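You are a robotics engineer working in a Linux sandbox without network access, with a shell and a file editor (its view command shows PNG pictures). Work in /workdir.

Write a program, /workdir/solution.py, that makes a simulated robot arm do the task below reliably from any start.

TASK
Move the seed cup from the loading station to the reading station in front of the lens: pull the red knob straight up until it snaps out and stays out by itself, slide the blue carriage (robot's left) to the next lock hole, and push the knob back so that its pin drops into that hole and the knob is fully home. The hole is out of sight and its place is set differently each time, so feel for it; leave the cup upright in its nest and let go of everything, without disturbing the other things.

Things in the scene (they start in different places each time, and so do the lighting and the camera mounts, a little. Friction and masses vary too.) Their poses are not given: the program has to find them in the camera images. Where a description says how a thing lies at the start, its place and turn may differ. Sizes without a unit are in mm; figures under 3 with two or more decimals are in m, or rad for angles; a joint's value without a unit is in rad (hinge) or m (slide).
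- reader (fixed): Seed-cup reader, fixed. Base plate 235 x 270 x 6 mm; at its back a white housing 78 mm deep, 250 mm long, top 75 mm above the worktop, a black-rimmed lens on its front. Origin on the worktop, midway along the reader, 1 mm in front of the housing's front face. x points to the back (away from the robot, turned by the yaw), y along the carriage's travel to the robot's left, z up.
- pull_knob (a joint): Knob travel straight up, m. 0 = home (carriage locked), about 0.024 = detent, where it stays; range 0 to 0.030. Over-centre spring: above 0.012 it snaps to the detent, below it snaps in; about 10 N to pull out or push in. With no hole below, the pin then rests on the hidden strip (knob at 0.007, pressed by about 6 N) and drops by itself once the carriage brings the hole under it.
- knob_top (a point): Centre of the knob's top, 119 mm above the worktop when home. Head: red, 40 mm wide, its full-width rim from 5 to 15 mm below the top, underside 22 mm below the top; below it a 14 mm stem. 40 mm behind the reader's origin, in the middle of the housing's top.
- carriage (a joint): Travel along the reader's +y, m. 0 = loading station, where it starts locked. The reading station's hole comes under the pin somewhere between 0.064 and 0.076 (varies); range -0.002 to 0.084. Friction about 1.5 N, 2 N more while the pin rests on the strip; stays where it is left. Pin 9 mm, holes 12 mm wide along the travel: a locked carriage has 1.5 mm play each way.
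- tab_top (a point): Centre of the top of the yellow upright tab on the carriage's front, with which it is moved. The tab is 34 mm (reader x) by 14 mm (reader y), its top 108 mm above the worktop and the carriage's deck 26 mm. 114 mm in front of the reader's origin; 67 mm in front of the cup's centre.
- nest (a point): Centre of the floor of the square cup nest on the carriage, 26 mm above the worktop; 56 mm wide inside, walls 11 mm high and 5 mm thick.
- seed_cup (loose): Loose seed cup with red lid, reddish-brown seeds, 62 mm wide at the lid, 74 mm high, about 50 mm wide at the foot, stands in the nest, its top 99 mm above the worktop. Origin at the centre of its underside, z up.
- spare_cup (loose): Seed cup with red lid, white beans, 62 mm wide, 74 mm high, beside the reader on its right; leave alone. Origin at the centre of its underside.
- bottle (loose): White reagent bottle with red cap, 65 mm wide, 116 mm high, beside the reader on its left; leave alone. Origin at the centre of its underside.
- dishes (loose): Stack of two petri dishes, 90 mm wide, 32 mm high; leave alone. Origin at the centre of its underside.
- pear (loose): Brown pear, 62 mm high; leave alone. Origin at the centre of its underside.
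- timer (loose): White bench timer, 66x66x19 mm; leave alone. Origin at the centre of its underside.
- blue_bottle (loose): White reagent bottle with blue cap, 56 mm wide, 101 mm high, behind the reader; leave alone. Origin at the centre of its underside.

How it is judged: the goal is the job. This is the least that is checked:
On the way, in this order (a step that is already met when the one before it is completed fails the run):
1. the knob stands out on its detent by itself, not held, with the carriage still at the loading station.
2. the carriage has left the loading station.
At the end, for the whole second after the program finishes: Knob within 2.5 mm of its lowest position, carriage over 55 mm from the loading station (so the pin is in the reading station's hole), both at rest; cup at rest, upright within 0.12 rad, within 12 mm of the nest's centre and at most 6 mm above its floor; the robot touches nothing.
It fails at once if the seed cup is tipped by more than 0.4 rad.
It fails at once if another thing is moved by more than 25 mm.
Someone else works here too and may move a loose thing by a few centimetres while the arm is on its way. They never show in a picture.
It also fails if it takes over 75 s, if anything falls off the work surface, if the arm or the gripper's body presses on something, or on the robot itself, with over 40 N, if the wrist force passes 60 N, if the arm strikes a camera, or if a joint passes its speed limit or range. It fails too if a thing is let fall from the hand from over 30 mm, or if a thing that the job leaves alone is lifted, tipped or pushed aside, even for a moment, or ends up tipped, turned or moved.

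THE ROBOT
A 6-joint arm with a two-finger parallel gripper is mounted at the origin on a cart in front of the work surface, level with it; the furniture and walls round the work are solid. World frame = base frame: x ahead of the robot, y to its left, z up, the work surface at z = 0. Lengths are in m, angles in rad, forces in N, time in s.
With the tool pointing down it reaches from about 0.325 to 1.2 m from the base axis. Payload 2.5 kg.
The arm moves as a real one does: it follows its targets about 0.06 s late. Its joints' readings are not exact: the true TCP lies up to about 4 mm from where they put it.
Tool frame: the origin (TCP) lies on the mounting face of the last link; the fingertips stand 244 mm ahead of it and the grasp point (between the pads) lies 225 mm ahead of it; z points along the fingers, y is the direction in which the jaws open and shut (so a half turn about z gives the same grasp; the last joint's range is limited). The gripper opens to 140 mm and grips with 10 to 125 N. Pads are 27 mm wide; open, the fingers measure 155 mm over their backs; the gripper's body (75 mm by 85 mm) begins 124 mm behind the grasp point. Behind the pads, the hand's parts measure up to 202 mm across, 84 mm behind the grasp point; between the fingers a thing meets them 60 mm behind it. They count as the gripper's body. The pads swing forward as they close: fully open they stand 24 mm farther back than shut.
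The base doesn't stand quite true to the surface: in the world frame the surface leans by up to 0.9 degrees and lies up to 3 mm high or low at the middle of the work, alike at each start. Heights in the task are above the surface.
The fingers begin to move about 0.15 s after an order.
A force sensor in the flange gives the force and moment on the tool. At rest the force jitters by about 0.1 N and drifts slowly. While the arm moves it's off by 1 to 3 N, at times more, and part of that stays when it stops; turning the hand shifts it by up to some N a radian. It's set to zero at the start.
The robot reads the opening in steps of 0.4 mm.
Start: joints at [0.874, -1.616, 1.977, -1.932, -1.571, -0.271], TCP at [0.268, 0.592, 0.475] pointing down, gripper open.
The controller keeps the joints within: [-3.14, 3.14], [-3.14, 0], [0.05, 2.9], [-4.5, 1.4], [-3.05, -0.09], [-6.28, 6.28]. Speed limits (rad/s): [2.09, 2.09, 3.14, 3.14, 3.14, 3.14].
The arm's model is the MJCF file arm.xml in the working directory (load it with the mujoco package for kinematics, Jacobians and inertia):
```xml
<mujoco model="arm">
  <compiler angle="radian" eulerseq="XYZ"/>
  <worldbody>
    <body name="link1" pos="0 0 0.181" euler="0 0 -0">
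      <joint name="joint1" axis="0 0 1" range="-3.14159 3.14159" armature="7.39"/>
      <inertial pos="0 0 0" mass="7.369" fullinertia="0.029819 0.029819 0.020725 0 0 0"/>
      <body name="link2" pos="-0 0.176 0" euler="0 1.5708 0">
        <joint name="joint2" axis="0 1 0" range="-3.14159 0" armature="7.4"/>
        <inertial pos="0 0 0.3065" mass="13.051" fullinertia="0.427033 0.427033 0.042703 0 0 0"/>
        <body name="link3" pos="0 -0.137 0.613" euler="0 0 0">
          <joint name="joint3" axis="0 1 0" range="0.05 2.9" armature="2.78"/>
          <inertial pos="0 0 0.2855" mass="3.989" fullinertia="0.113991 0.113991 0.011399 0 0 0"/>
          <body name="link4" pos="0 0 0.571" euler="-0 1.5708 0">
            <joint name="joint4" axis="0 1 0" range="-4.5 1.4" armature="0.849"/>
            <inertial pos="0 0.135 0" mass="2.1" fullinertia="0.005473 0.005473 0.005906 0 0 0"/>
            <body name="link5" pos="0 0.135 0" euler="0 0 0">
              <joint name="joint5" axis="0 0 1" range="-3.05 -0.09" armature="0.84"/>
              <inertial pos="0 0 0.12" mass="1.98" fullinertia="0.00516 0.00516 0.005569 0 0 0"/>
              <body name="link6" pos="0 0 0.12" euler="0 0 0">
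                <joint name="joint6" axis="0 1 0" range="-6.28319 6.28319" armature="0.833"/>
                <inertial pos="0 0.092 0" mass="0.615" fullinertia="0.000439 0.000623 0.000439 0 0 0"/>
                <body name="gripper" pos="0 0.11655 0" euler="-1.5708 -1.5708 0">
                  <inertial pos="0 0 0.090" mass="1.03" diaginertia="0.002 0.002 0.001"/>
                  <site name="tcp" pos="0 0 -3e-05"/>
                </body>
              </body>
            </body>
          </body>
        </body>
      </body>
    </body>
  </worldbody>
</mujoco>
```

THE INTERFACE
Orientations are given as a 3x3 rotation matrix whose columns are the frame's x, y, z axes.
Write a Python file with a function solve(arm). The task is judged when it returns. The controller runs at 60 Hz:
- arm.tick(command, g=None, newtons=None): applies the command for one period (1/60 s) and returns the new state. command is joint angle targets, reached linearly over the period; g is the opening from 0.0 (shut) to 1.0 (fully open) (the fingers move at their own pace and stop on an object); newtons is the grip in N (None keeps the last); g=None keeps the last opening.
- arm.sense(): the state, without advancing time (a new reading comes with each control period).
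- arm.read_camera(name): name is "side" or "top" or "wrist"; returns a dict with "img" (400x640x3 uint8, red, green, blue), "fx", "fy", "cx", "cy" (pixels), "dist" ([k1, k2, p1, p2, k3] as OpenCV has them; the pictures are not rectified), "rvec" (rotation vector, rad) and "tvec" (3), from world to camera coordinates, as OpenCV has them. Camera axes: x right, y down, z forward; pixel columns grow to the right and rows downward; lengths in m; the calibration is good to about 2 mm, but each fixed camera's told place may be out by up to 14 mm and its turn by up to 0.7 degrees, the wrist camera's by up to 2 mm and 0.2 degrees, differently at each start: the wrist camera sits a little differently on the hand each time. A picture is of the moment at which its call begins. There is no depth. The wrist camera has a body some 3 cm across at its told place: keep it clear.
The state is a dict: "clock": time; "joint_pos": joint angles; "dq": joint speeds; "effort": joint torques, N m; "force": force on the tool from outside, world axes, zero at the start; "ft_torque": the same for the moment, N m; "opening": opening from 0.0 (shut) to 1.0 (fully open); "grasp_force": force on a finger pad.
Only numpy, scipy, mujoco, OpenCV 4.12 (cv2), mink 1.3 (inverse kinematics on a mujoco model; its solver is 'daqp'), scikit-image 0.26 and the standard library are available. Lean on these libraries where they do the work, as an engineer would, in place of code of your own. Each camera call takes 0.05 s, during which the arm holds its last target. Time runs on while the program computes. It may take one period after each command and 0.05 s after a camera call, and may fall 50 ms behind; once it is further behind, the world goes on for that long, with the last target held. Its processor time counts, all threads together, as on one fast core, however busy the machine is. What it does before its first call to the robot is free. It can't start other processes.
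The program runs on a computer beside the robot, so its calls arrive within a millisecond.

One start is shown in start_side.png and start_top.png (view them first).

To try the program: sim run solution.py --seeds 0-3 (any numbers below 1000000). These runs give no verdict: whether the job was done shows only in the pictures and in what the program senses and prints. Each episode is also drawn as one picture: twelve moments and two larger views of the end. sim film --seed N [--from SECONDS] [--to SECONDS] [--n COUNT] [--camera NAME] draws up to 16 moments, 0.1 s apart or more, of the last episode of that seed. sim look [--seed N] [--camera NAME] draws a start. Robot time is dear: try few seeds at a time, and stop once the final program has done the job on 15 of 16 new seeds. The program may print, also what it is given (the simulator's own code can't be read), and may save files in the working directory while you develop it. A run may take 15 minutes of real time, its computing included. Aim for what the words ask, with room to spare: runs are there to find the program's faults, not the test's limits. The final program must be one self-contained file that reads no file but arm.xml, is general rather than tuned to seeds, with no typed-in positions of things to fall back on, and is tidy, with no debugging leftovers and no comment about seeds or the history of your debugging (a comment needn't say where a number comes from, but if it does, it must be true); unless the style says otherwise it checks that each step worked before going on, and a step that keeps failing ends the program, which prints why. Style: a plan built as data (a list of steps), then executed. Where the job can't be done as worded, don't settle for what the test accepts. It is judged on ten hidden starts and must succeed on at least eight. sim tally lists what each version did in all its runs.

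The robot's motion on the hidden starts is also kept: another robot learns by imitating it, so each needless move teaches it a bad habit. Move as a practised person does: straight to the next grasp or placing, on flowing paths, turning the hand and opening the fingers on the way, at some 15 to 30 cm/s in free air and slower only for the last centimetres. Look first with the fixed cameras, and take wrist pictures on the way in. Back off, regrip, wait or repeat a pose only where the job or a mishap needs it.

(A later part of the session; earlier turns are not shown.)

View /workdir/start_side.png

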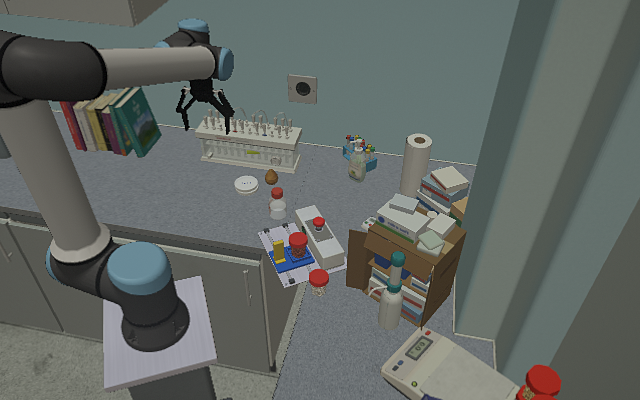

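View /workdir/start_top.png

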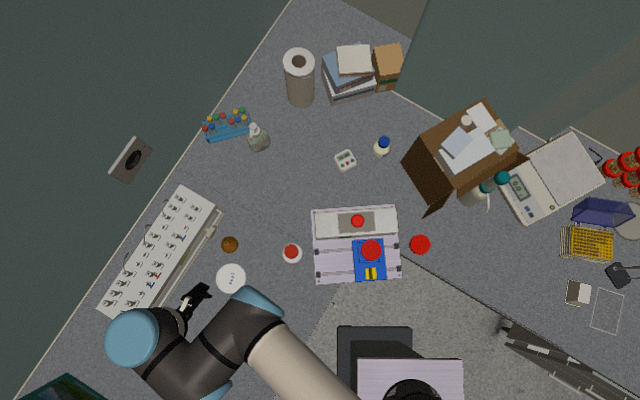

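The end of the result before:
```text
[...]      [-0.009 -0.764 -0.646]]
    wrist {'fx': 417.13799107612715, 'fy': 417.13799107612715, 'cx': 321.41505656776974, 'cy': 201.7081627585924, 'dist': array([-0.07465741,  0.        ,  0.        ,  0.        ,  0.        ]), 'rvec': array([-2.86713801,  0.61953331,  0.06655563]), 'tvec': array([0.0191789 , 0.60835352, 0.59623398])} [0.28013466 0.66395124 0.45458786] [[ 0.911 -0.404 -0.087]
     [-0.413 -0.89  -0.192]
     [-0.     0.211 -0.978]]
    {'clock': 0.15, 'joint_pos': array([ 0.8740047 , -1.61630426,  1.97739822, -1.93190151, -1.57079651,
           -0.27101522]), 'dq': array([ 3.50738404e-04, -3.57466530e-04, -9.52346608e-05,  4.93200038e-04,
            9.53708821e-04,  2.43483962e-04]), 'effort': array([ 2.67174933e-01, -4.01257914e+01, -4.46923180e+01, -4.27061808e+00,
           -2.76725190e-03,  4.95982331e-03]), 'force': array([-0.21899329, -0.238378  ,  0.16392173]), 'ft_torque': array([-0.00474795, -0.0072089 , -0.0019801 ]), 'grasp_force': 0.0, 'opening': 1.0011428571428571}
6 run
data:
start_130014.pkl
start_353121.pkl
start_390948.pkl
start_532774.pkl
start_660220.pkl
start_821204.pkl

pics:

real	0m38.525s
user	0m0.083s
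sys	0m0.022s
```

```bash
cd /workdir; i=0; for f in $(ls -tr data/start_*); do mv $f data/s$i.pkl; i=$((i+1)); done; cat > v.py <<'E'
import pickle,cv2,numpy as np
D=[pickle.load(open(f'data/s{i}.pkl','rb')) for i in range(6)]
for d in D: print(d['top']['tvec'])
def grid(L,n): return np.vstack([np.hstack(L[i:i+n]) for i in range(0,len(L),n)])[:,:,::-1]
cv2.imwrite('pics/a.png',grid([cv2.resize(d['top']['img'][150:320,260:460],None,fx=3,fy=3,interpolation=cv2.INTER_CUBIC) for d in D],3))
cv2.imwrite('pics/b.png',grid([cv2.resize(d['side']['img'][170:320,220:370],None,fx=4,fy=4,interpolation=cv2.INTER_CUBIC) for d in D],3))
cv2.imwrite('pics/c.png',D[0]['wrist']['img'][:,:,::-1])
E
python v.py; ls pics; ls
```

View /workdir/pics/a.png

View /workdir/pics/b.png

View /workdir/pics/c.png

```text
[0.3008212  0.57298481 1.31925552]
[0.30566022 0.59955109 1.34191918]
[0.28535312 0.59641274 1.34485958]
[0.29853277 0.62072192 1.31437605]
[0.29613001 0.6010044  1.3293514 ]
[0.30239095 0.60566859 1.29744476]
a.png
b.png
c.png
arm.xml
cap.py
data
pics
start_side.png
start_top.png
v.py
```

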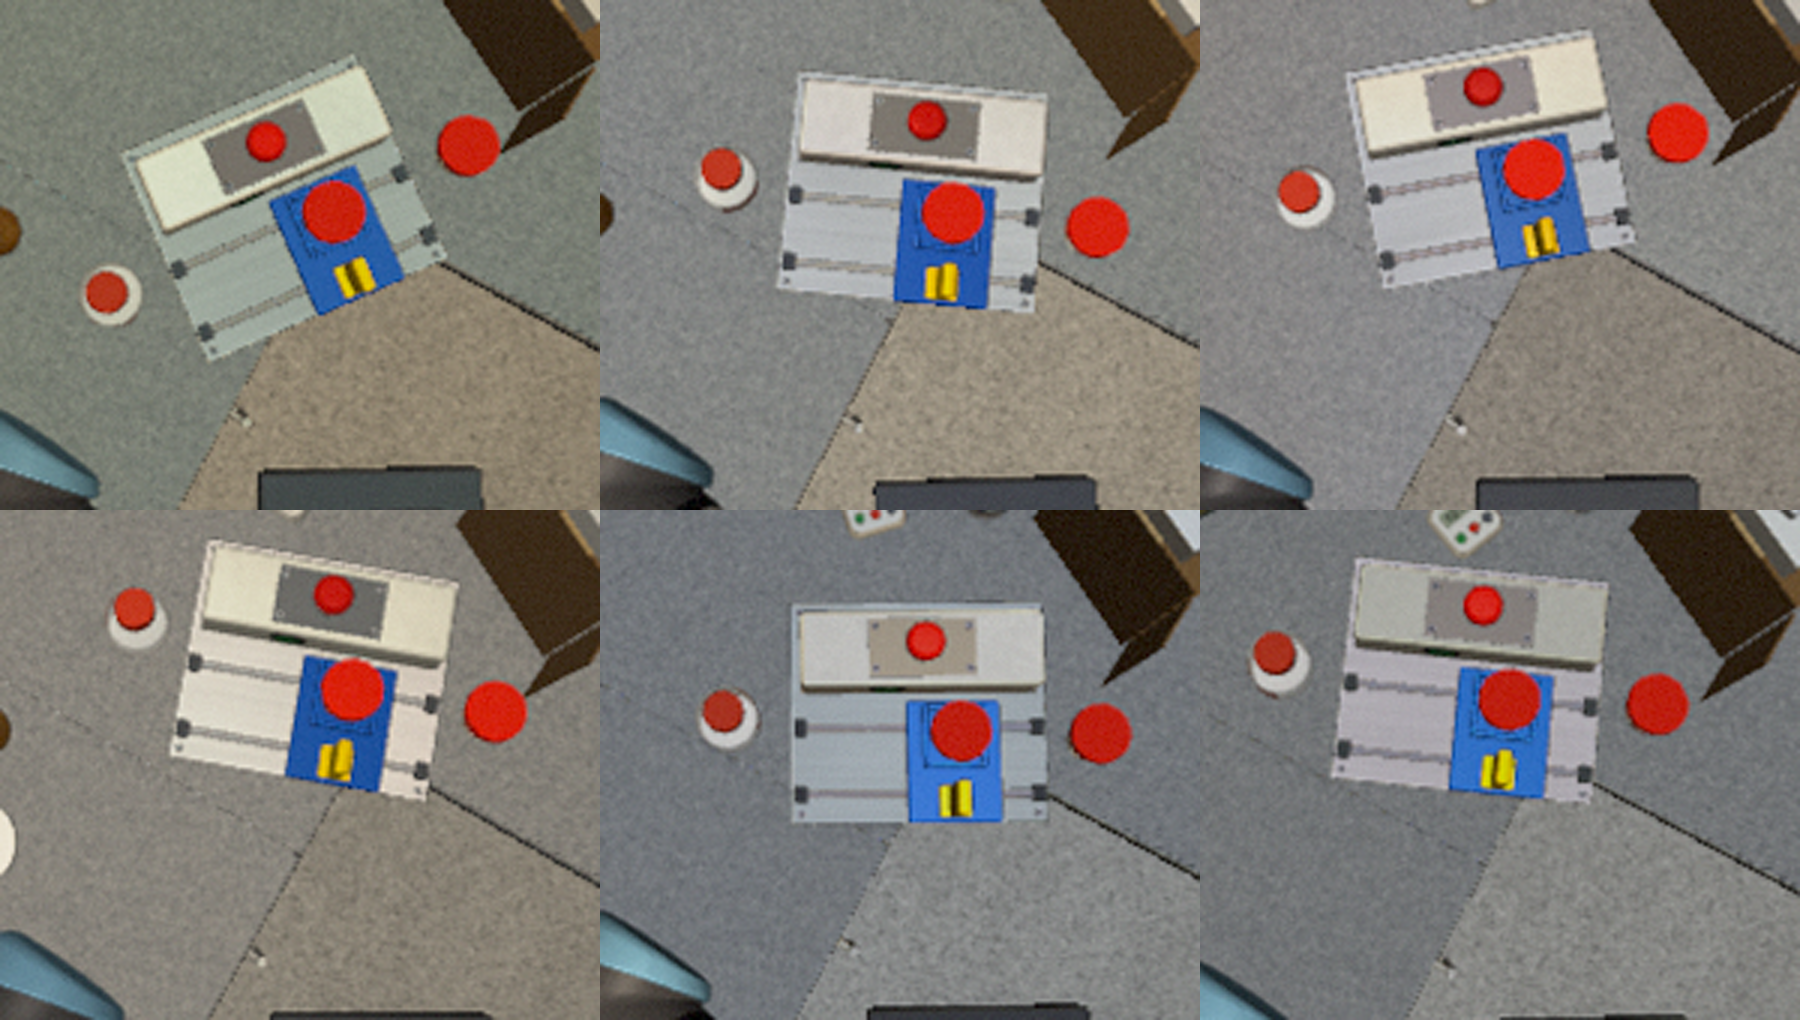

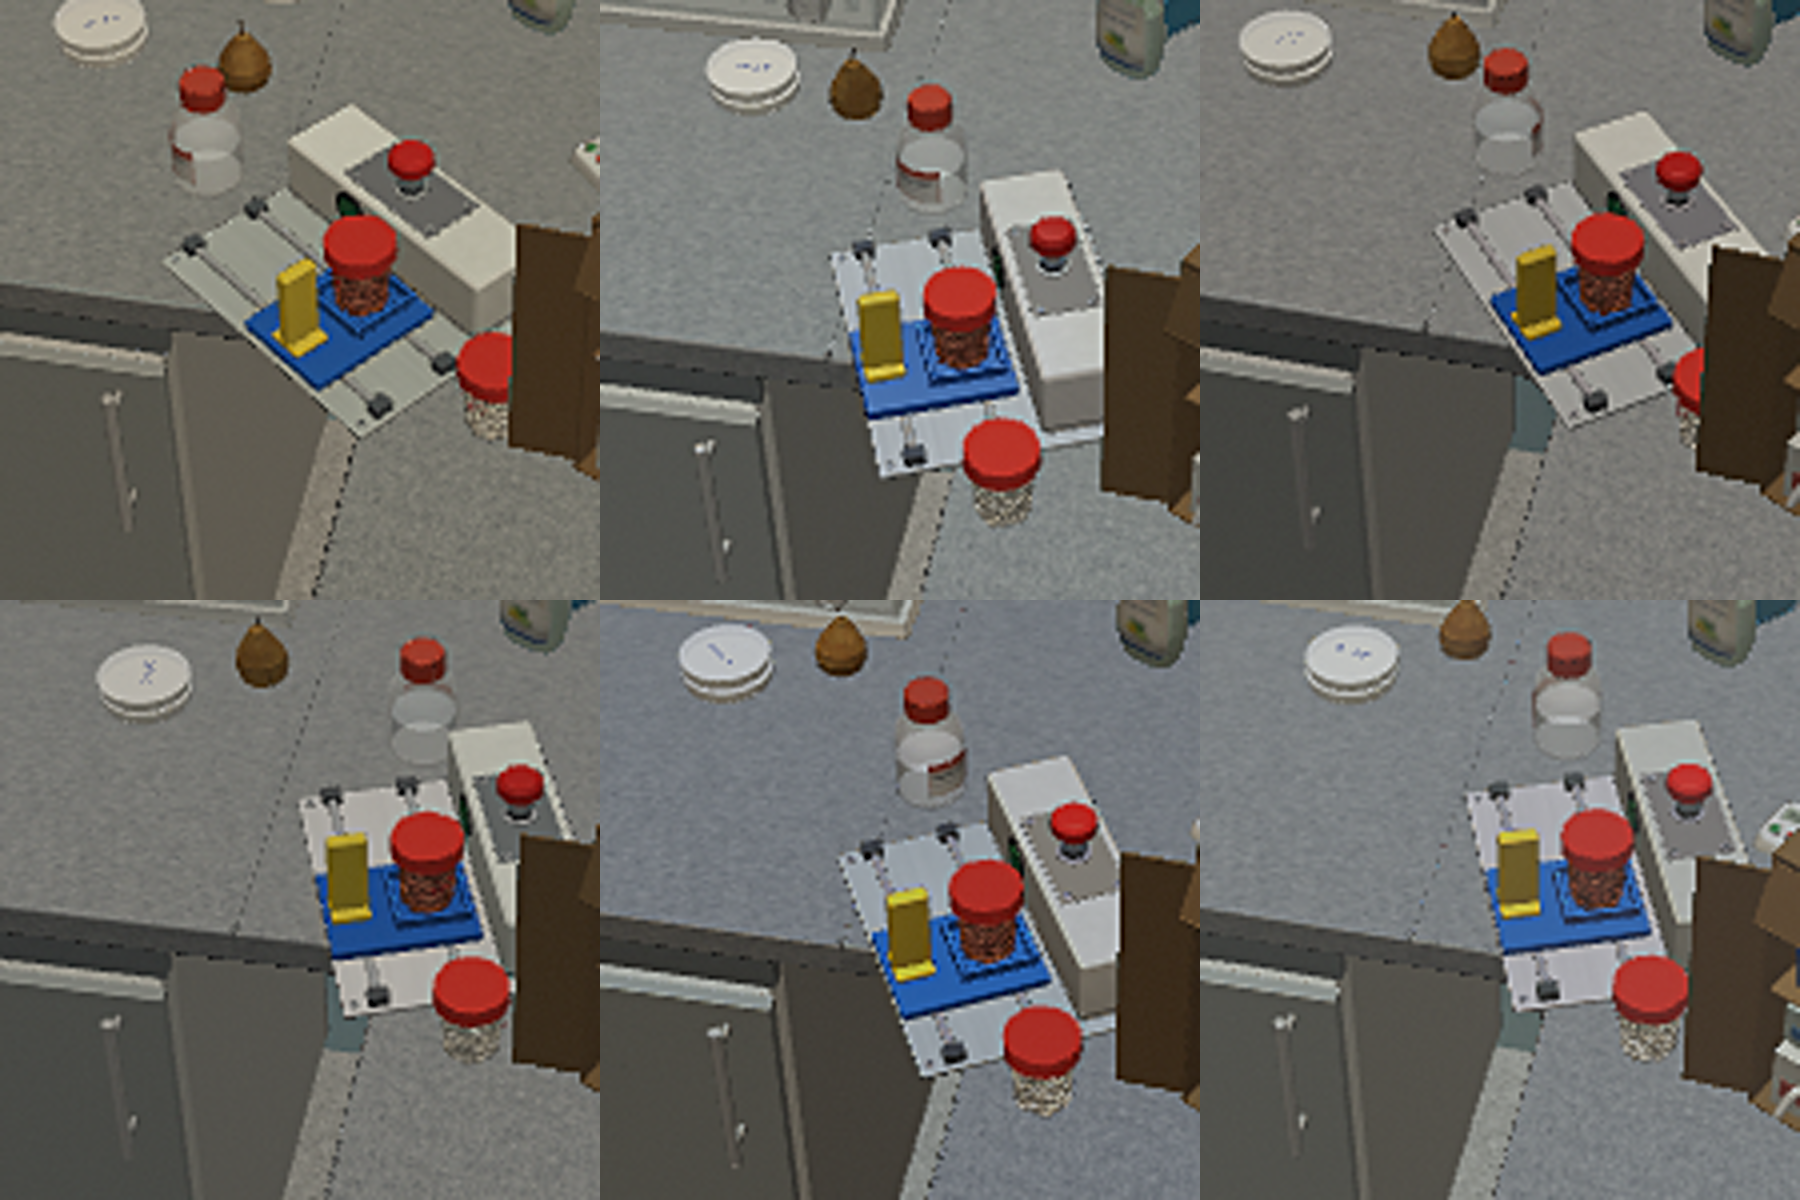

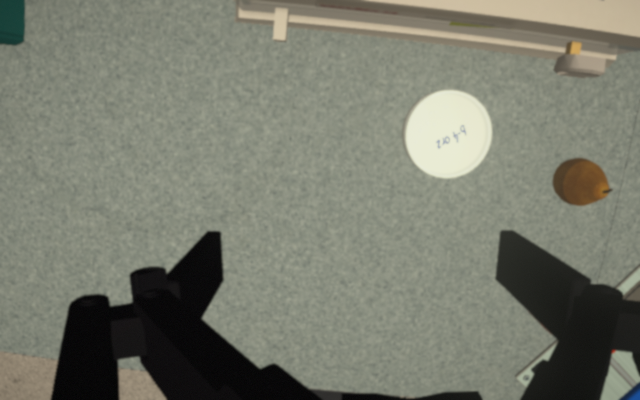

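```bash
cd /workdir; cat > c1.py <<'E'
import pickle,cv2,numpy as np
np.set_printoptions(precision=4,suppress=True,linewidth=160)
def plane(c,px,z):
    R=cv2.Rodrigues(c['rvec'])[0]; o=-R.T@c['tvec']
    K=np.array([[c['fx'],0,c['cx']],[0,c['fy'],c['cy']],[0,0,1]])
    n=cv2.undistortPoints(np.array(px,float).reshape(-1,1,2),K,c['dist']).reshape(-1,2)
    d=np.c_[n,np.ones(len(n))]@R
    return o+d*((z-o[2])/d[:,2:3])
def masks(img):
    h=cv2.cvtColor(img,cv2.COLOR_RGB2HSV)
    return dict(red=cv2.inRange(h,(0,150,70),(6,255,255))|cv2.inRange(h,(172,150,70),(180,255,255)),yellow=cv2.inRange(h,(19,140,60),(34,255,255)),blue=cv2.inRange(h,(100,140,50),(120,255,255))),h
if __name__=='__main__':
  for i in range(6):
    d=pickle.load(open(f'data/s{i}.pkl','rb')); c=d['top']; M,h=masks(c['img'])
    print(i)
    for k,m in M.items():
        n,l,s,ce=cv2.connectedComponentsWithStats(m)
        for j in range(1,n):
            if s[j,4]>25 and 270<ce[j,0]<450 and ce[j,1]>150: print(' ',k,s[j,4],plane(c,ce[j],0.1 if k!='blue' else .026)[0],np.median(h[l==j],0))
E
python c1.py
```

```text
0
  red 327 [0.5614 0.0304 0.1   ] [  3. 238. 201.]
  red 139 [0.5685 0.2273 0.1   ] [  2. 242. 205.]
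  red 331 [0.4992 0.1631 0.1   ] [  3. 240. 201.]
  red 139 [0.4263 0.3827 0.1   ] [  5. 217. 177.]
  yellow 115 [0.4358 0.1456 0.1   ] [ 25. 255. 203.]
  blue 738 [0.4702 0.1561 0.026 ] [107. 197. 166.]
1
  red 131 [0.6175 0.1593 0.1   ] [  2. 237. 192.]
  red 137 [0.5753 0.3665 0.1   ] [  4. 212. 190.]
  red 315 [0.5241 0.138  0.1   ] [  3. 237. 215.]
  red 324 [ 0.5054 -0.0043  0.1   ] [  3. 237. 215.]
  yellow 114 [0.4555 0.152  0.1   ] [ 24.  255.  213.5]
  blue 728 [0.4909 0.1448 0.026 ] [109. 202. 171.]
2
  red 128 [0.6456 0.1953 0.1   ] [  1.  223.  190.5]
  red 312 [0.5968 0.0027 0.1   ] [  3. 240. 222.]
  red 320 [0.5621 0.147  0.1   ] [  3. 237. 223.]
  red 136 [0.5421 0.3794 0.1   ] [  4. 211. 200.]
  yellow 111 [0.4935 0.1418 0.1   ] [ 23. 234. 207.]
  blue 709 [0.5291 0.1441 0.026 ] [108. 175. 175.]
3
  red 135 [0.67   0.1653 0.1   ] [  1. 235. 185.]
  red 144 [0.6559 0.3622 0.1   ] [  5. 218. 196.]
  red 329 [0.5748 0.149  0.1   ] [  3. 243. 217.]
  red 333 [0.5534 0.0093 0.1   ] [  3. 241. 214.]
  yellow 122 [0.5053 0.1659 0.1   ] [ 25. 255. 207.]
  blue 737 [0.5416 0.1565 0.026 ] [108. 209. 158.]
4
  red 130 [0.6073 0.1564 0.1   ] [  2. 220. 211.]
  red 133 [0.5413 0.359  0.1   ] [  4. 208. 166.]
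  red 309 [0.5165 0.1253 0.1   ] [  3. 235. 188.]
  red 313 [ 0.5104 -0.0124  0.1   ] [  2. 234. 188.]
  yellow 93 [0.4492 0.1325 0.1   ] [ 29. 227. 206.]
  blue 739 [0.4854 0.1288 0.026 ] [108. 187. 208.]
5
  red 133 [0.6504 0.1983 0.1   ] [  2. 226. 210.]
  red 144 [0.6105 0.4025 0.1   ] [  4. 212. 166.]
  red 315 [0.5572 0.1775 0.1   ] [  3. 236. 189.]
  red 322 [0.5471 0.0351 0.1   ] [  2. 235. 188.]
  yellow 120 [0.489  0.1913 0.1   ] [ 28.  255.  196.5]
  blue 759 [0.5248 0.1844 0.026 ] [107. 196. 194.]
```

```bash
cd /workdir; cat > probe.py <<'E'
import pickle,cv2,numpy as np,mujoco,mink
from scipy.spatial.transform import Rotation as Rot
model=mujoco.MjModel.from_xml_path('arm.xml'); conf=mink.Configuration(model)
task=mink.FrameTask('tcp','site',1.0,1.0)
def ik(p,R):
    task.set_target(mink.SE3.from_rotation_and_translation(mink.SO3.from_matrix(R),p))
    for _ in range(2): conf.integrate_inplace(mink.solve_ik(conf,[task],1.0,'daqp',1e-9),1.0)
    return conf.q.copy()
def plane(c,px,z):
    R=cv2.Rodrigues(c['rvec'])[0]; o=-R.T@c['tvec']
    K=np.array([[c['fx'],0,c['cx']],[0,c['fy'],c['cy']],[0,0,1]])
    n=cv2.undistortPoints(np.array(px,float).reshape(-1,1,2),K,c['dist']).reshape(-1,2)
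    d=np.c_[n,np.ones(len(n))]@R
    return o+d*((z-o[2])/d[:,2:3])
def blobs(c,m):
    n,l,s,ce=cv2.connectedComponentsWithStats(m)
    return [(s[j,4],plane(c,ce[j],.105)[0]) for j in range(1,n) if s[j,4]>60]
def solve(arm):
    c=arm.read_camera('top'); side=arm.read_camera('side');h=cv2.cvtColor(c['img'],cv2.COLOR_RGB2HSV)
    red=blobs(c,cv2.inRange(h,(0,150,70),(6,255,255))); yel=blobs(c,cv2.inRange(h,(19,140,60),(34,255,255)))
    N=np.linalg.norm
    _,k,u,t=min(((abs(N(k-u)-.094)+abs(N(u-t)-.067)+abs(N(k-t)-.158),k,u,t) for _,k in red for _,u in red for _,t in yel),key=lambda a:a[0])
    yaw=np.arctan2(*(k-t)[1::-1])-np.arctan2(35,154)
    s=arm.sense(); conf.update(s['joint_pos']); T=conf.get_transform_frame_to_world('tcp','site')
    p0=T.translation();R0=T.rotation().as_matrix(); print(k,yaw,p0,R0)
    y0=np.arctan2(R0[1,1],R0[0,1])-np.pi/2; dy=(yaw-y0+np.pi*0.85)%np.pi-np.pi*.85; print(dy)
    p3=np.r_[k[:2],.119+.244+.015]; p2=p3+[0,0,.09]; p1=(p0+p2*3)/4
    log=[];pics=[]
    n=180
    for i in range(1,n+30):
        a=min(i/n,1); a=a*a*(3-2*a); b=min(i/n/.7,1); b=b*b*(3-2*b)
        p=(1-a)**3*p0+3*(1-a)**2*a*p1+3*(1-a)*a*a*p2+a**3*p3
        q=ik(p,Rot.from_euler('z',dy*b).as_matrix()@R0)
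        s=arm.tick(q,g=.47); log.append(dict(s,q=q,p=p))
        if i in(60,75,90,105,120,140,n+29): pics.append(dict(arm.read_camera('wrist'),s=s))
    pickle.dump(dict(log=log,pics=pics,top=c,side=side,side2=arm.read_camera('side'),top2=arm.read_camera('top')),open('data/p_%d.pkl'%(k[0]*1000),'wb'))
E
sim run probe.py --seeds 0-2; ls data pics
cat > v2.py <<'E'
import pickle,cv2,numpy as np,glob
L=[]
for f in sorted(glob.glob('data/p_*'))[::2]:
    d=pickle.load(open(f,'rb')); L+=[p['img'] for p in d['pics']]+[d['side2']['img']]
def grid(L,n): return np.vstack([np.hstack(L[i:i+n]) for i in range(0,len(L),n)])[:,:,::-1]
cv2.imwrite('pics/a.png',grid(L,4))
np.set_printoptions(precision=3,suppress=True,linewidth=160)
for s in d['log'][55:85]: print(round(s['clock'],3),s['dq'],s['force'],s['opening'])
print(d['log'][-1]['force'],d['log'][-1]['q']-d['log'][-1]['joint_pos'])
E
python v2.py
```

View /workdir/pics/a.png

```text
seed 0: ran (5.33 s)
  peaks (forces smoothed over 0.04 s; joint_speed as a share of its limit): {'wrist_N': 7.5, 'joint_speed': 0.32}
  printed:
    [0.66883854 0.16592224 0.105     ] -0.22682124685887864 [0.26849186 0.59197137 0.47511286] [[ 4.13047659e-01  9.10709411e-01  2.05461824e-05]
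     [ 9.10709411e-01 -4.13047659e-01 -1.20650693e-06]
     [ 7.38777531e-06  1.92099465e-05 -1.00000000e+00]]
    -1.3718195741337444
seed 1: ran (5.33 s)
  peaks (forces smoothed over 0.04 s; joint_speed as a share of its limit): {'wrist_N': 6.04, 'joint_speed': 0.27}
  printed:
    [0.56782756 0.22764834 0.105     ] 0.32865333153607146 [0.26849107 0.59197206 0.47510432] [[ 4.13028944e-01  9.10717899e-01 -4.33415037e-06]
     [ 9.10717899e-01 -4.13028944e-01 -1.51605943e-05]
     [-1.55971541e-05  2.31457592e-06 -1.00000000e+00]]
    -0.8163655453043708
seed 2: ran (5.33 s)
  peaks (forces smoothed over 0.04 s; joint_speed as a share of its limit): {'wrist_N': 7.11, 'joint_speed': 0.32}
  printed:
    [0.61674823 0.15992331 0.105     ] -0.17761312176162675 [0.2684841  0.59197424 0.47510406] [[ 4.13024932e-01  9.10719718e-01  4.38070556e-06]
     [ 9.10719718e-01 -4.13024932e-01 -1.11392138e-05]
     [-8.33536103e-06  8.59036796e-06 -1.00000000e+00]]
    -1.3226364035863867
seed 0 drawn, picture: /workdir/pics/film_9_0.png
seed 1 drawn, picture: /workdir/pics/film_9_1.png
seed 2 drawn, picture: /workdir/pics/film_9_2.png
3 run
data:
p_567.pkl
p_616.pkl
p_668.pkl
s0.pkl
s1.pkl
s2.pkl
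s3.pkl
s4.pkl
s5.pkl

pics:
a.png
b.png
c.png
film_9_0.png
film_9_1.png
film_9_2.png
1.033 [-0.673 -0.006  0.023 -0.018  0.001  0.282] [ 2.547 -0.066  1.063] 0.4690285714285714
1.05 [-0.67   0.004  0.016 -0.02  -0.     0.289] [ 2.312 -0.954  0.152] 0.4690285714285714
1.067 [-0.667  0.011  0.01  -0.022  0.     0.297] [2.174 0.523 0.007] 0.4690285714285714
1.083 [-0.664  0.02   0.004 -0.023 -0.     0.304] [2.266 0.08  0.44 ] 0.4690285714285714
1.1 [-0.659  0.028 -0.002 -0.026  0.001  0.312] [ 2.716 -1.234 -0.49 ] 0.4690285714285714
1.167 [-0.173  0.012 -0.003 -0.005  0.008  0.08 ] [ 7.334 -5.584 -0.897] 0.4690285714285714
1.183 [-0.242  0.     0.003 -0.005  0.022  0.126] [-2.838  4.906 -0.321] 0.4690285714285714
1.2 [-0.381  0.024 -0.012 -0.017  0.015  0.208] [-2.361  5.474 -0.096] 0.4690285714285714
1.217 [-0.483  0.043 -0.021 -0.026  0.004  0.275] [-0.021  2.807 -0.771] 0.4690285714285714
1.233 [-0.547  0.06  -0.03  -0.035 -0.001  0.317] [ 0.327  1.124 -0.343] 0.4690285714285714
1.25 [-0.581  0.072 -0.038 -0.038 -0.004  0.343] [ 1.212 -0.309  0.155] 0.4690285714285714
1.267 [-0.597  0.083 -0.044 -0.042 -0.004  0.358] [ 1.879 -0.622 -0.227] 0.4690285714285714
1.283 [-0.602  0.091 -0.051 -0.042 -0.003  0.367] [ 1.566 -1.349  0.315] 0.4690285714285714
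1.3 [-0.602  0.098 -0.054 -0.045 -0.001  0.376] [ 1.646 -1.966 -0.298] 0.4690285714285714
1.317 [-0.596  0.105 -0.06  -0.045 -0.002  0.382] [ 1.733 -1.871 -0.911] 0.4690285714285714
1.333 [-0.589  0.11  -0.063 -0.047 -0.     0.388] [ 1.886 -1.719 -0.509] 0.4690285714285714
1.35 [-0.58   0.115 -0.067 -0.049 -0.     0.394] [ 2.924 -1.396 -1.793] 0.4690285714285714
1.367 [-0.571  0.122 -0.07  -0.053 -0.001  0.401] [ 3.118  0.055 -0.882] 0.4690285714285714
1.383 [-0.561  0.128 -0.076 -0.053 -0.     0.406] [ 4.262 -0.705  0.126] 0.4690285714285714
1.4 [-0.551  0.135 -0.078 -0.055  0.001  0.41 ] [ 3.651 -0.706 -0.657] 0.4690285714285714
1.467 [-0.142  0.039 -0.018 -0.012  0.007  0.104] [ 7.655 -6.332 -0.698] 0.4690285714285714
1.483 [-0.191  0.038 -0.023 -0.014  0.019  0.159] [-1.587  3.222  0.013] 0.4690285714285714
1.5 [-0.302  0.078 -0.049 -0.033  0.013  0.264] [-1.698  3.891  0.591] 0.4690285714285714
1.517 [-0.382  0.112 -0.066 -0.048  0.006  0.344] [0.486 1.758 0.124] 0.4690285714285714
1.533 [-0.43   0.133 -0.081 -0.058 -0.001  0.392] [ 0.5    0.154 -0.371] 0.4690285714285714
1.55 [-0.454  0.149 -0.091 -0.064 -0.003  0.418] [ 2.478 -0.854  0.344] 0.4690285714285714
1.567 [-0.464  0.159 -0.096 -0.067 -0.005  0.431] [ 2.403 -2.231  0.102] 0.4690285714285714
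1.583 [-0.463  0.166 -0.099 -0.07  -0.003  0.437] [ 3.807 -1.718  0.563] 0.4690285714285714
1.6 [-0.458  0.17  -0.101 -0.07  -0.003  0.441] [ 3.933 -1.7    0.089] 0.4690285714285714
1.617 [-0.45   0.173 -0.101 -0.071 -0.003  0.442] [ 3.673 -2.498  0.779] 0.4690285714285714
[ 3.867 -5.086  0.039] [ 0. -0.  0. -0.  0.  0.]
```

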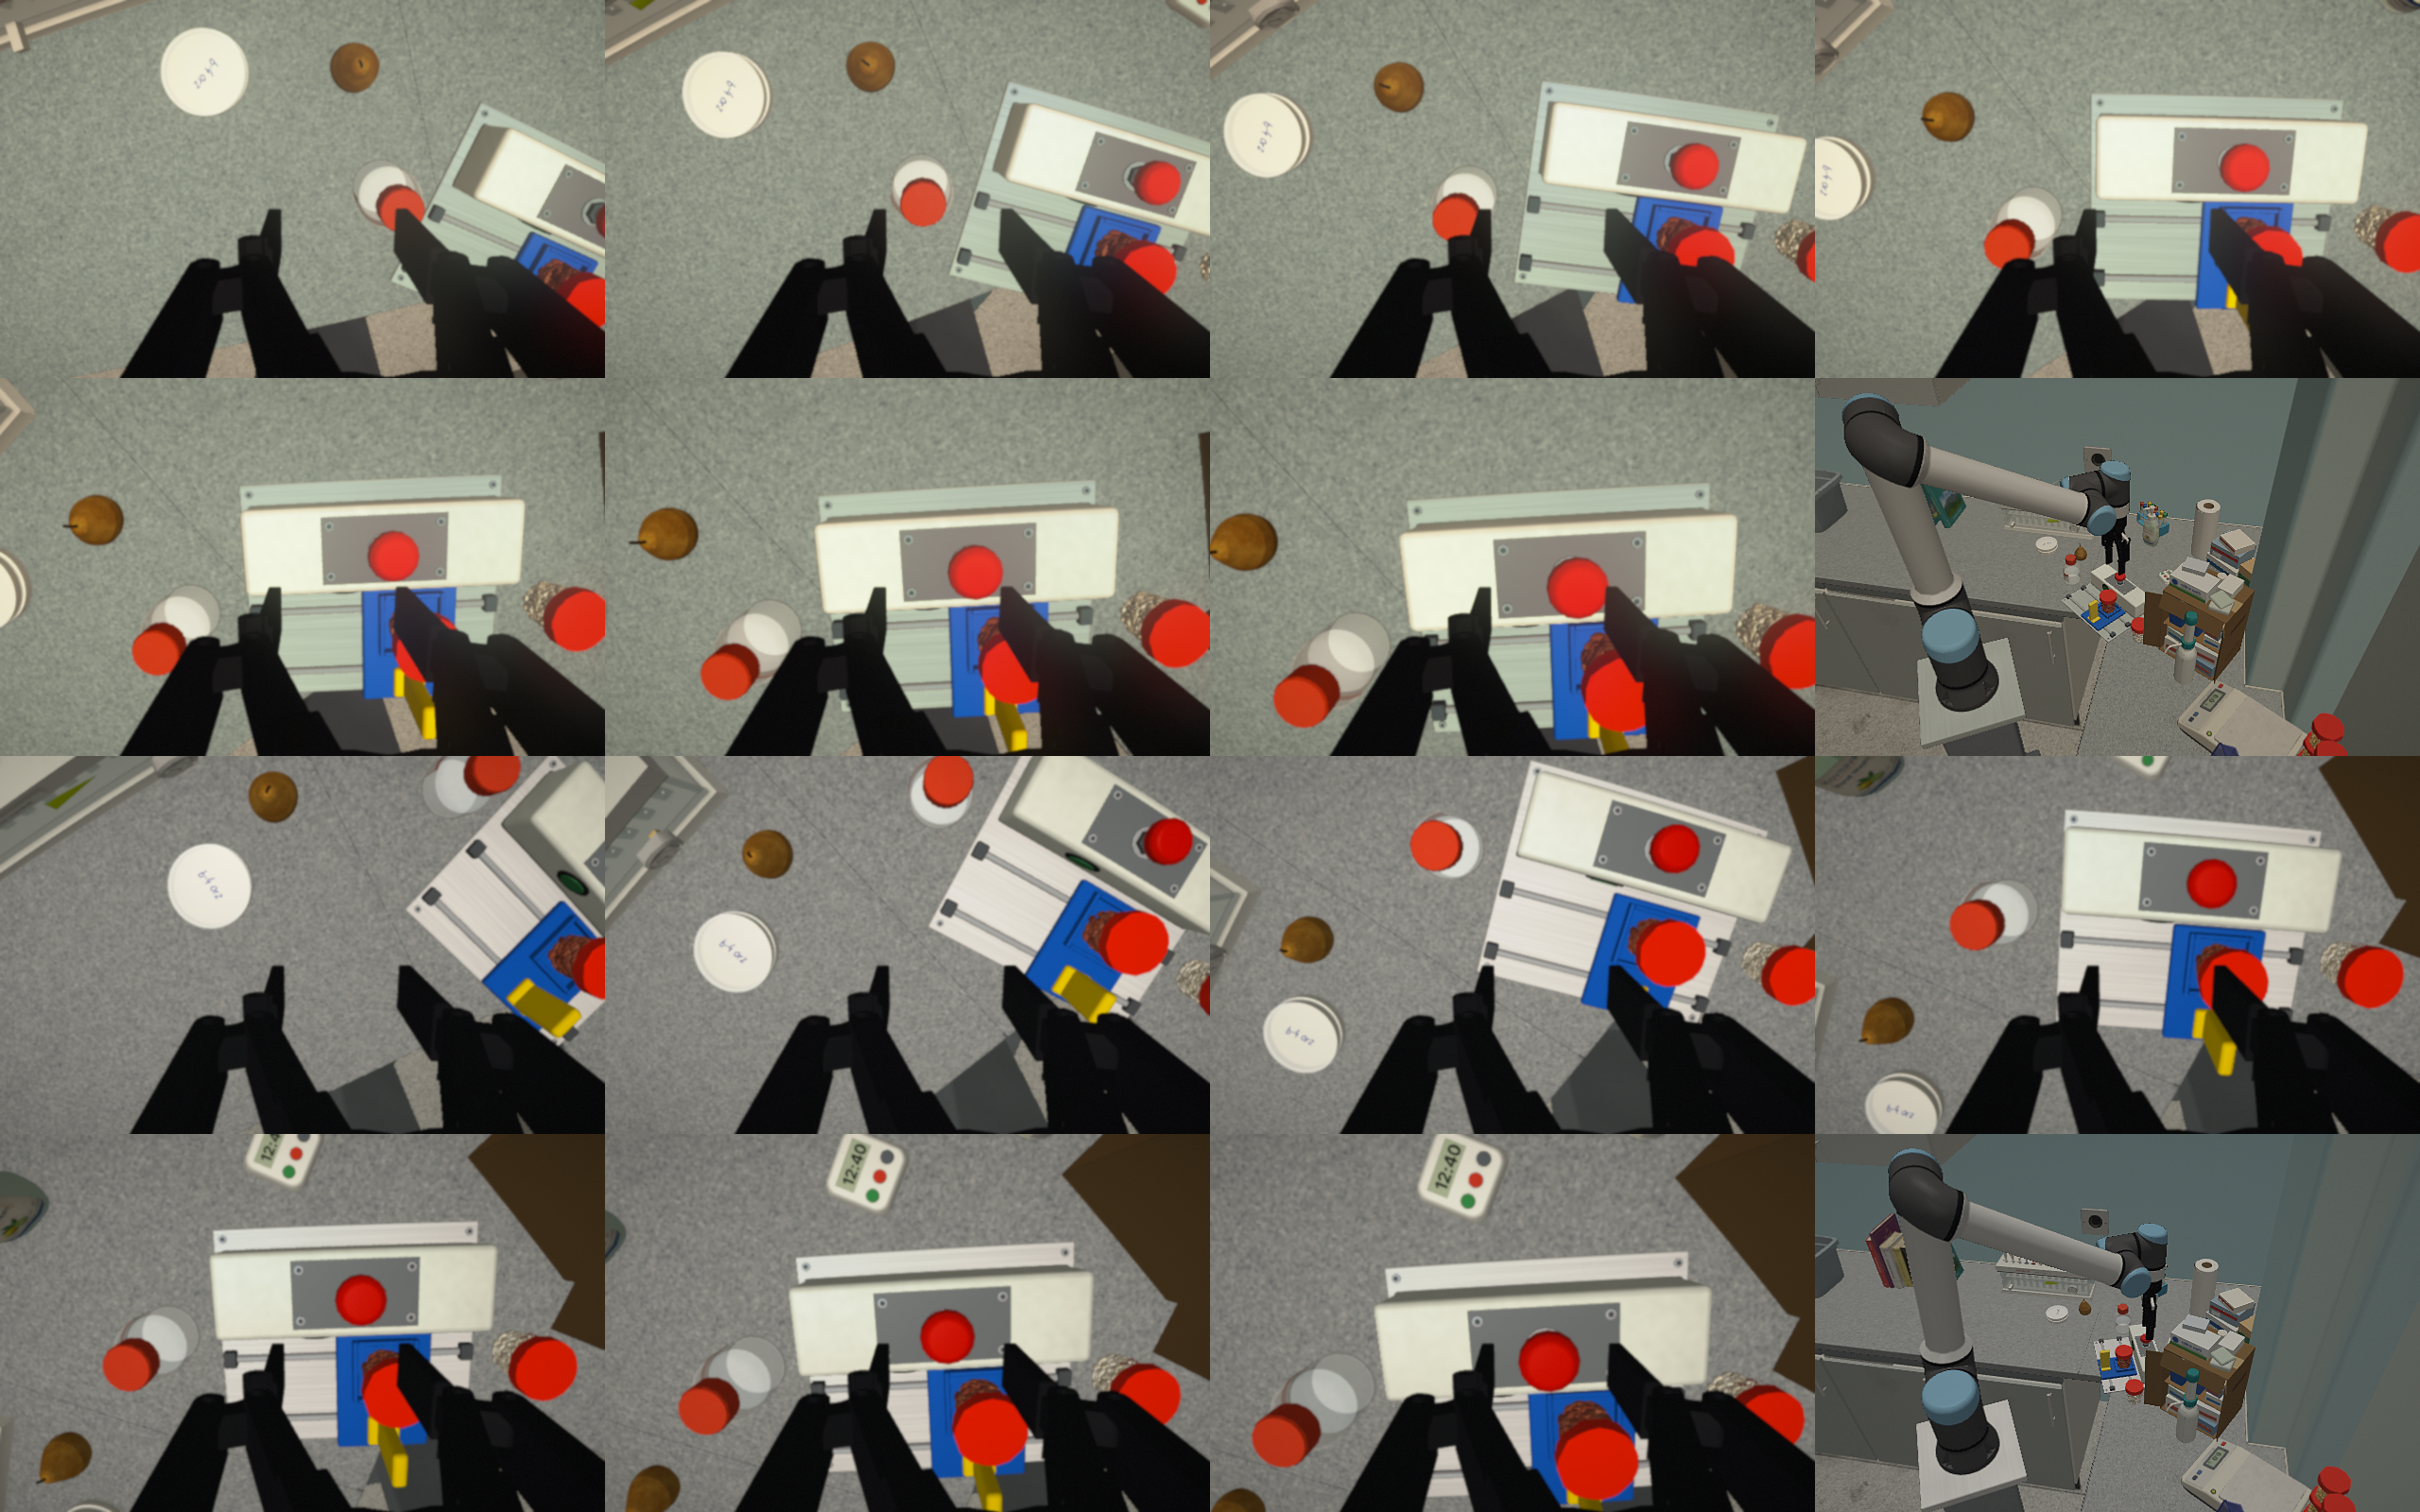

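```bash
cd /workdir; cat > f1.py <<'E'
import pickle,cv2,numpy as np,glob,time
from scipy.optimize import least_squares
from scipy.spatial.transform import Rotation as Rot
np.set_printoptions(precision=2,suppress=True,linewidth=160)
def proj(c,P):
    K=np.array([[c['fx'],0,c['cx']],[0,c['fy'],c['cy']],[0,0,1]])
    return cv2.projectPoints(np.asarray(P,float).reshape(-1,3),c['rvec'],c['tvec'],K,c['dist'])[0].reshape(-1,2)
from c1 import masks,plane
a=np.linspace(0,2*np.pi,32,endpoint=False); D=np.c_[np.cos(a),np.sin(a)]
KN=np.vstack([np.c_[r*D,np.full(32,z)] for r,z in((.015,0),(.02,-.005),(.02,-.015),(.012,-.022))])
def box(x,y,z0,z1): return np.array([(i*x/2,j*y/2,z) for i in(-1,1) for j in(-1,1) for z in(z0,z1)])
def outline(c,col,P):
    M,h=masks(c['img']); n,l,s,ce=cv2.connectedComponentsWithStats(M[col]); e=proj(c,P).mean(0)
    J=[j for j in range(1,n) if s[j,4]>150 and np.linalg.norm(ce[j]-e)<50]
    if not J: return None
    j=min(J,key=lambda j:np.linalg.norm(ce[j]-e)); px=np.argwhere(l==j)[:,::-1]
    dark=(h[...,2]<35).astype('u1'); dark[[0,-1]]=1; dark[:,[0,-1]]=1; dark=cv2.dilate(dark,np.ones((7,7)))
    ex=px[(px@D.T).argmax(0)]; ok=dark[ex[:,1],ex[:,0]]==0
    return c,D[ok],(ex*D).sum(1)[ok]
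def res(o,P): return (proj(o[0],P)@o[1].T).max(0)-o[2]
def Rz(y): return Rot.from_euler('z',y).as_matrix()
lsd=cv2.createLineSegmentDetector()
def yawf(c,k,yaw):
    g=np.stack(np.meshgrid(np.arange(-70,71,1.),np.arange(-150,151,1.),[-44.],indexing='ij'),-1).reshape(-1,3)/1000
    m=proj(c,k+g@Rz(yaw).T).reshape(141,301,2).astype('f4')
    w=cv2.remap(cv2.cvtColor(c['img'],cv2.COLOR_RGB2GRAY),m,None,cv2.INTER_LINEAR,borderMode=cv2.BORDER_REPLICATE)
    L=lsd.detect(w)[0].reshape(-1,4); d=L[:,2:]-L[:,:2]; ln=np.hypot(*d.T); an=np.arctan(d[:,1]/(d[:,0]+1e-9)); ok=(ln>50)&(abs(an)<.15)
    return yaw-np.average(an[ok],weights=ln[ok]**2),np.degrees(yaw-an[ok]),ln[ok]
for f,y0 in zip(sorted(glob.glob('data/p_*')),(.3287,-.1776,-.2268)):
    d=pickle.load(open(f,'rb')); k0=np.r_[d['log'][-1]['p'][:2],.119]; print(f,k0*1e3,np.degrees(y0))
    O=[o for c in d['pics'][1:] if (o:=outline(c,'red',KN+k0))]
    r=least_squares(lambda x:np.concatenate([res(o,KN+x[:3])-x[3] for o in O]),np.r_[k0,0],x_scale=[1e-3]*3+[1]);k=r.x[:3]
    print(' all',k*1e3,r.x[3],r.fun.std())
    for o in O:
        r=least_squares(lambda x:res(o,KN+x),k0,x_scale=1e-3); t=time.time();y,an,ln=yawf(o[0],k,y0);print('  ',(r.x-k)*1e3,len(o[1]),r.fun.std().round(2),np.degrees(y).round(2),an,ln.round(),round(time.time()-t,3))
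    def T(x): return k+(np.vstack([box(.034,.014,0,-.082),box(x[3],x[4],-.082+x[5],-.082)])+x[:3])@Rz(y).T
    x0=np.array([-.154,-.035,-.011,.034,.03,.008])
    O=[o for c in d['pics'] if (o:=outline(c,'yellow',T(x0)))]
    r=least_squares(lambda x:np.concatenate([res(o,T(x))-x[6] for o in O]),np.r_[x0,0],x_scale=[1e-3]*6+[1],loss='cauchy'); print(' tab',r.x*1e3,[len(o[1]) for o in O],np.median(abs(r.fun)))
print([round(s['opening']*140) for s in d['log'][:50]])
cv2.imwrite('pics/a.png',np.hstack([cv2.resize(d['pics'][1]['img'][40:300,420:640],None,fx=4,fy=4),cv2.resize(d['pics'][4]['img'][140:400,280:500],None,fx=4,fy=4)])[:,:,::-1])
E
python f1.py
```

View /workdir/pics/a.png

```text
data/p_567.pkl [567.8276 227.6483 119.    ] 18.833122725950158
 all [579.782  209.1957 123.9691] 2.503166627043289 0.6438178282739616
   [ 11.5832 -29.4138 -45.7118] 32 0.82 22.35 [22.2442 22.3785 23.5341 21.32   22.4031 21.9776 22.3031 22.174  22.4341] [108. 108.  64.  50. 205.  63. 184.  59.  55.] 0.089
   [  3.8581 -17.9431 -37.1295] 32 0.65 22.3 [22.1366 22.3162 22.3989 22.2531 22.3888 22.2437 22.4134 22.2801] [239. 107. 236.  55. 221.  56.  56.  55.] 0.059
   [ -0.4664 -11.0202 -30.6126] 32 0.41 22.22 [22.2527 21.6973 22.3529 23.5739 22.2709 20.9708 22.2018 22.114  22.1301 22.3282 22.2278 22.1596] [108.  95. 108.  56. 239.  54. 213.  83.  63. 145.  83.  81.] 0.065
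   [ -2.5398  -7.3606 -26.1931] 32 0.35 22.18 [22.1763 20.8533 22.7062 22.2743 22.2093 22.1883 22.1829 22.3521 21.9917 22.0558] [106.  95.  73. 107. 237. 214.  65. 217.  65.  65.] 0.071
   [ -3.424   -5.2949 -21.7669] 32 0.37 22.17 [21.7304 20.8942 22.7984 22.2929 22.2104 22.1963 22.4345 22.3156] [ 75.  89.  70. 107. 238. 213.  95. 105.] 0.066
   [ -3.794   -4.6779 -18.7204] 32 0.45 22.15 [18.5406 22.2635 22.2031 22.2051 22.3778 22.3805] [ 53. 107. 237. 203.  85.  95.] 0.062
 tab [-155.6637  -30.8928  -16.0206   28.4642   28.846     5.9354 5095.6185] [16, 23, 19, 18] 1.5573751069216115
data/p_616.pkl [616.7482 159.9233 119.    ] -10.17573044152342
 all [605.9519 154.7862 124.2993] 2.122494771624475 0.43713021905459476
   [  5.0483 -16.7097 -26.5517] 32 0.43 -7.37 [-7.4052 -7.1396 -7.3572 -7.2632 -7.4738 -7.3969] [213. 106. 239.  78. 108. 203.] 0.072
   [  0.7542 -11.9994 -27.8707] 32 0.34 -7.45 [-7.5195 -8.7835 -7.5236 -7.5047 -7.4833 -7.2451 -7.3789 -7.3618 -7.4149 -7.3996] [ 81.  95. 240. 106.  53. 238. 220.  83. 108. 195.] 0.066
   [ -2.6686  -6.4017 -25.0797] 32 0.33 -7.4 [-7.325  -7.3637 -7.3758 -7.8583 -7.3342 -7.4016 -7.5903 -7.5058 -7.2929 -7.5463 -7.3293 -7.5174] [158. 106. 220.  71. 239.  83.  63. 213.  81.  55.  50.  81.] 0.068
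   [ -4.6392  -3.1377 -23.0361] 32 0.29 -7.34 [-7.1127 -7.4003 -7.4033 -7.3943 -7.3948 -7.3219] [156. 106. 218. 236. 108. 218.] 0.054
   [ -6.3201  -1.5879 -22.6489] 32 0.39 -7.37 [-8.2452 -7.3207 -7.3725 -7.3735 -7.2821] [ 88. 207. 237. 108. 215.] 0.05
   [ -6.5395  -0.9008 -18.3161] 32 0.41 -7.35 [-7.3295 -7.4154 -7.3863 -7.2929] [203. 106. 242. 210.] 0.064
 tab [-152.4695  -34.5472  -13.9254   29.8809   32.3529   12.6582 2330.1711] [10, 10, 26, 32, 19, 15] 0.7973061767535583
data/p_668.pkl [668.8385 165.9222 119.    ] -12.99468279356707
 all [662.3593 164.5858 122.9259] 1.6560236744014356 0.7316180239727299
   [  6.4589 -12.2604 -21.8062] 32 0.29 -9.44 [-9.3907 -7.7155 -9.6368 -9.7457 -9.4894 -9.8108 -9.3812] [ 88.  93. 233. 108.  94.  53. 113.] 0.071
   [  2.0148  -8.2944 -21.4711] 32 0.28 -9.64 [ -9.6814  -9.7222  -9.7629  -9.7573  -9.9989  -9.628   -9.6169 -10.5998  -8.6372  -9.5381  -9.5746] [ 84. 107. 238.  60.  65. 223. 114.  66.  88. 209. 149.] 0.044
   [ -1.2031  -3.9268 -17.7722] 32 0.33 -9.72 [-10.972   -9.7275  -9.7614  -8.946  -10.7333  -9.6417  -9.6805  -9.6648  -9.5528 -10.3479  -9.6421  -9.5089] [ 94. 108. 108. 105.  98. 222.  83. 214. 240.  83.  83.  55.] 0.047
   [ -3.3279  -1.9372 -17.4083] 32 0.28 -9.74 [ -9.7482  -9.3723  -9.7529  -9.7572 -11.2907  -9.6352  -9.679  -10.0805] [107.  99. 219. 108.  76. 220. 239.  70.] 0.04
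   [ -4.7093  -1.0036 -16.6839] 32 0.31 -9.75 [ -9.1478 -10.5612  -9.7592  -9.7247  -9.6942  -9.7192] [ 53.  90. 209. 108. 217. 242.] 0.04
   [ -5.4231  -0.801  -14.9474] 32 0.42 -9.73 [-9.7625 -9.7639 -9.7116 -9.7228] [203. 108. 212. 240.] 0.042
 tab [-153.5918  -34.3524  -14.8049   30.2592   32.1938   11.3022 2225.9497] [32, 23, 25, 32, 19, 20] 0.9981187160587388
[140, 140, 140, 140, 140, 140, 140, 140, 140, 138, 134, 130, 126, 122, 118, 114, 109, 105, 101, 97, 93, 88, 84, 80, 76, 72, 68, 66, 66, 66, 66, 66, 66, 66, 66, 66, 66, 66, 66, 66, 66, 66, 66, 66, 66, 66, 66, 66, 66, 66]
```

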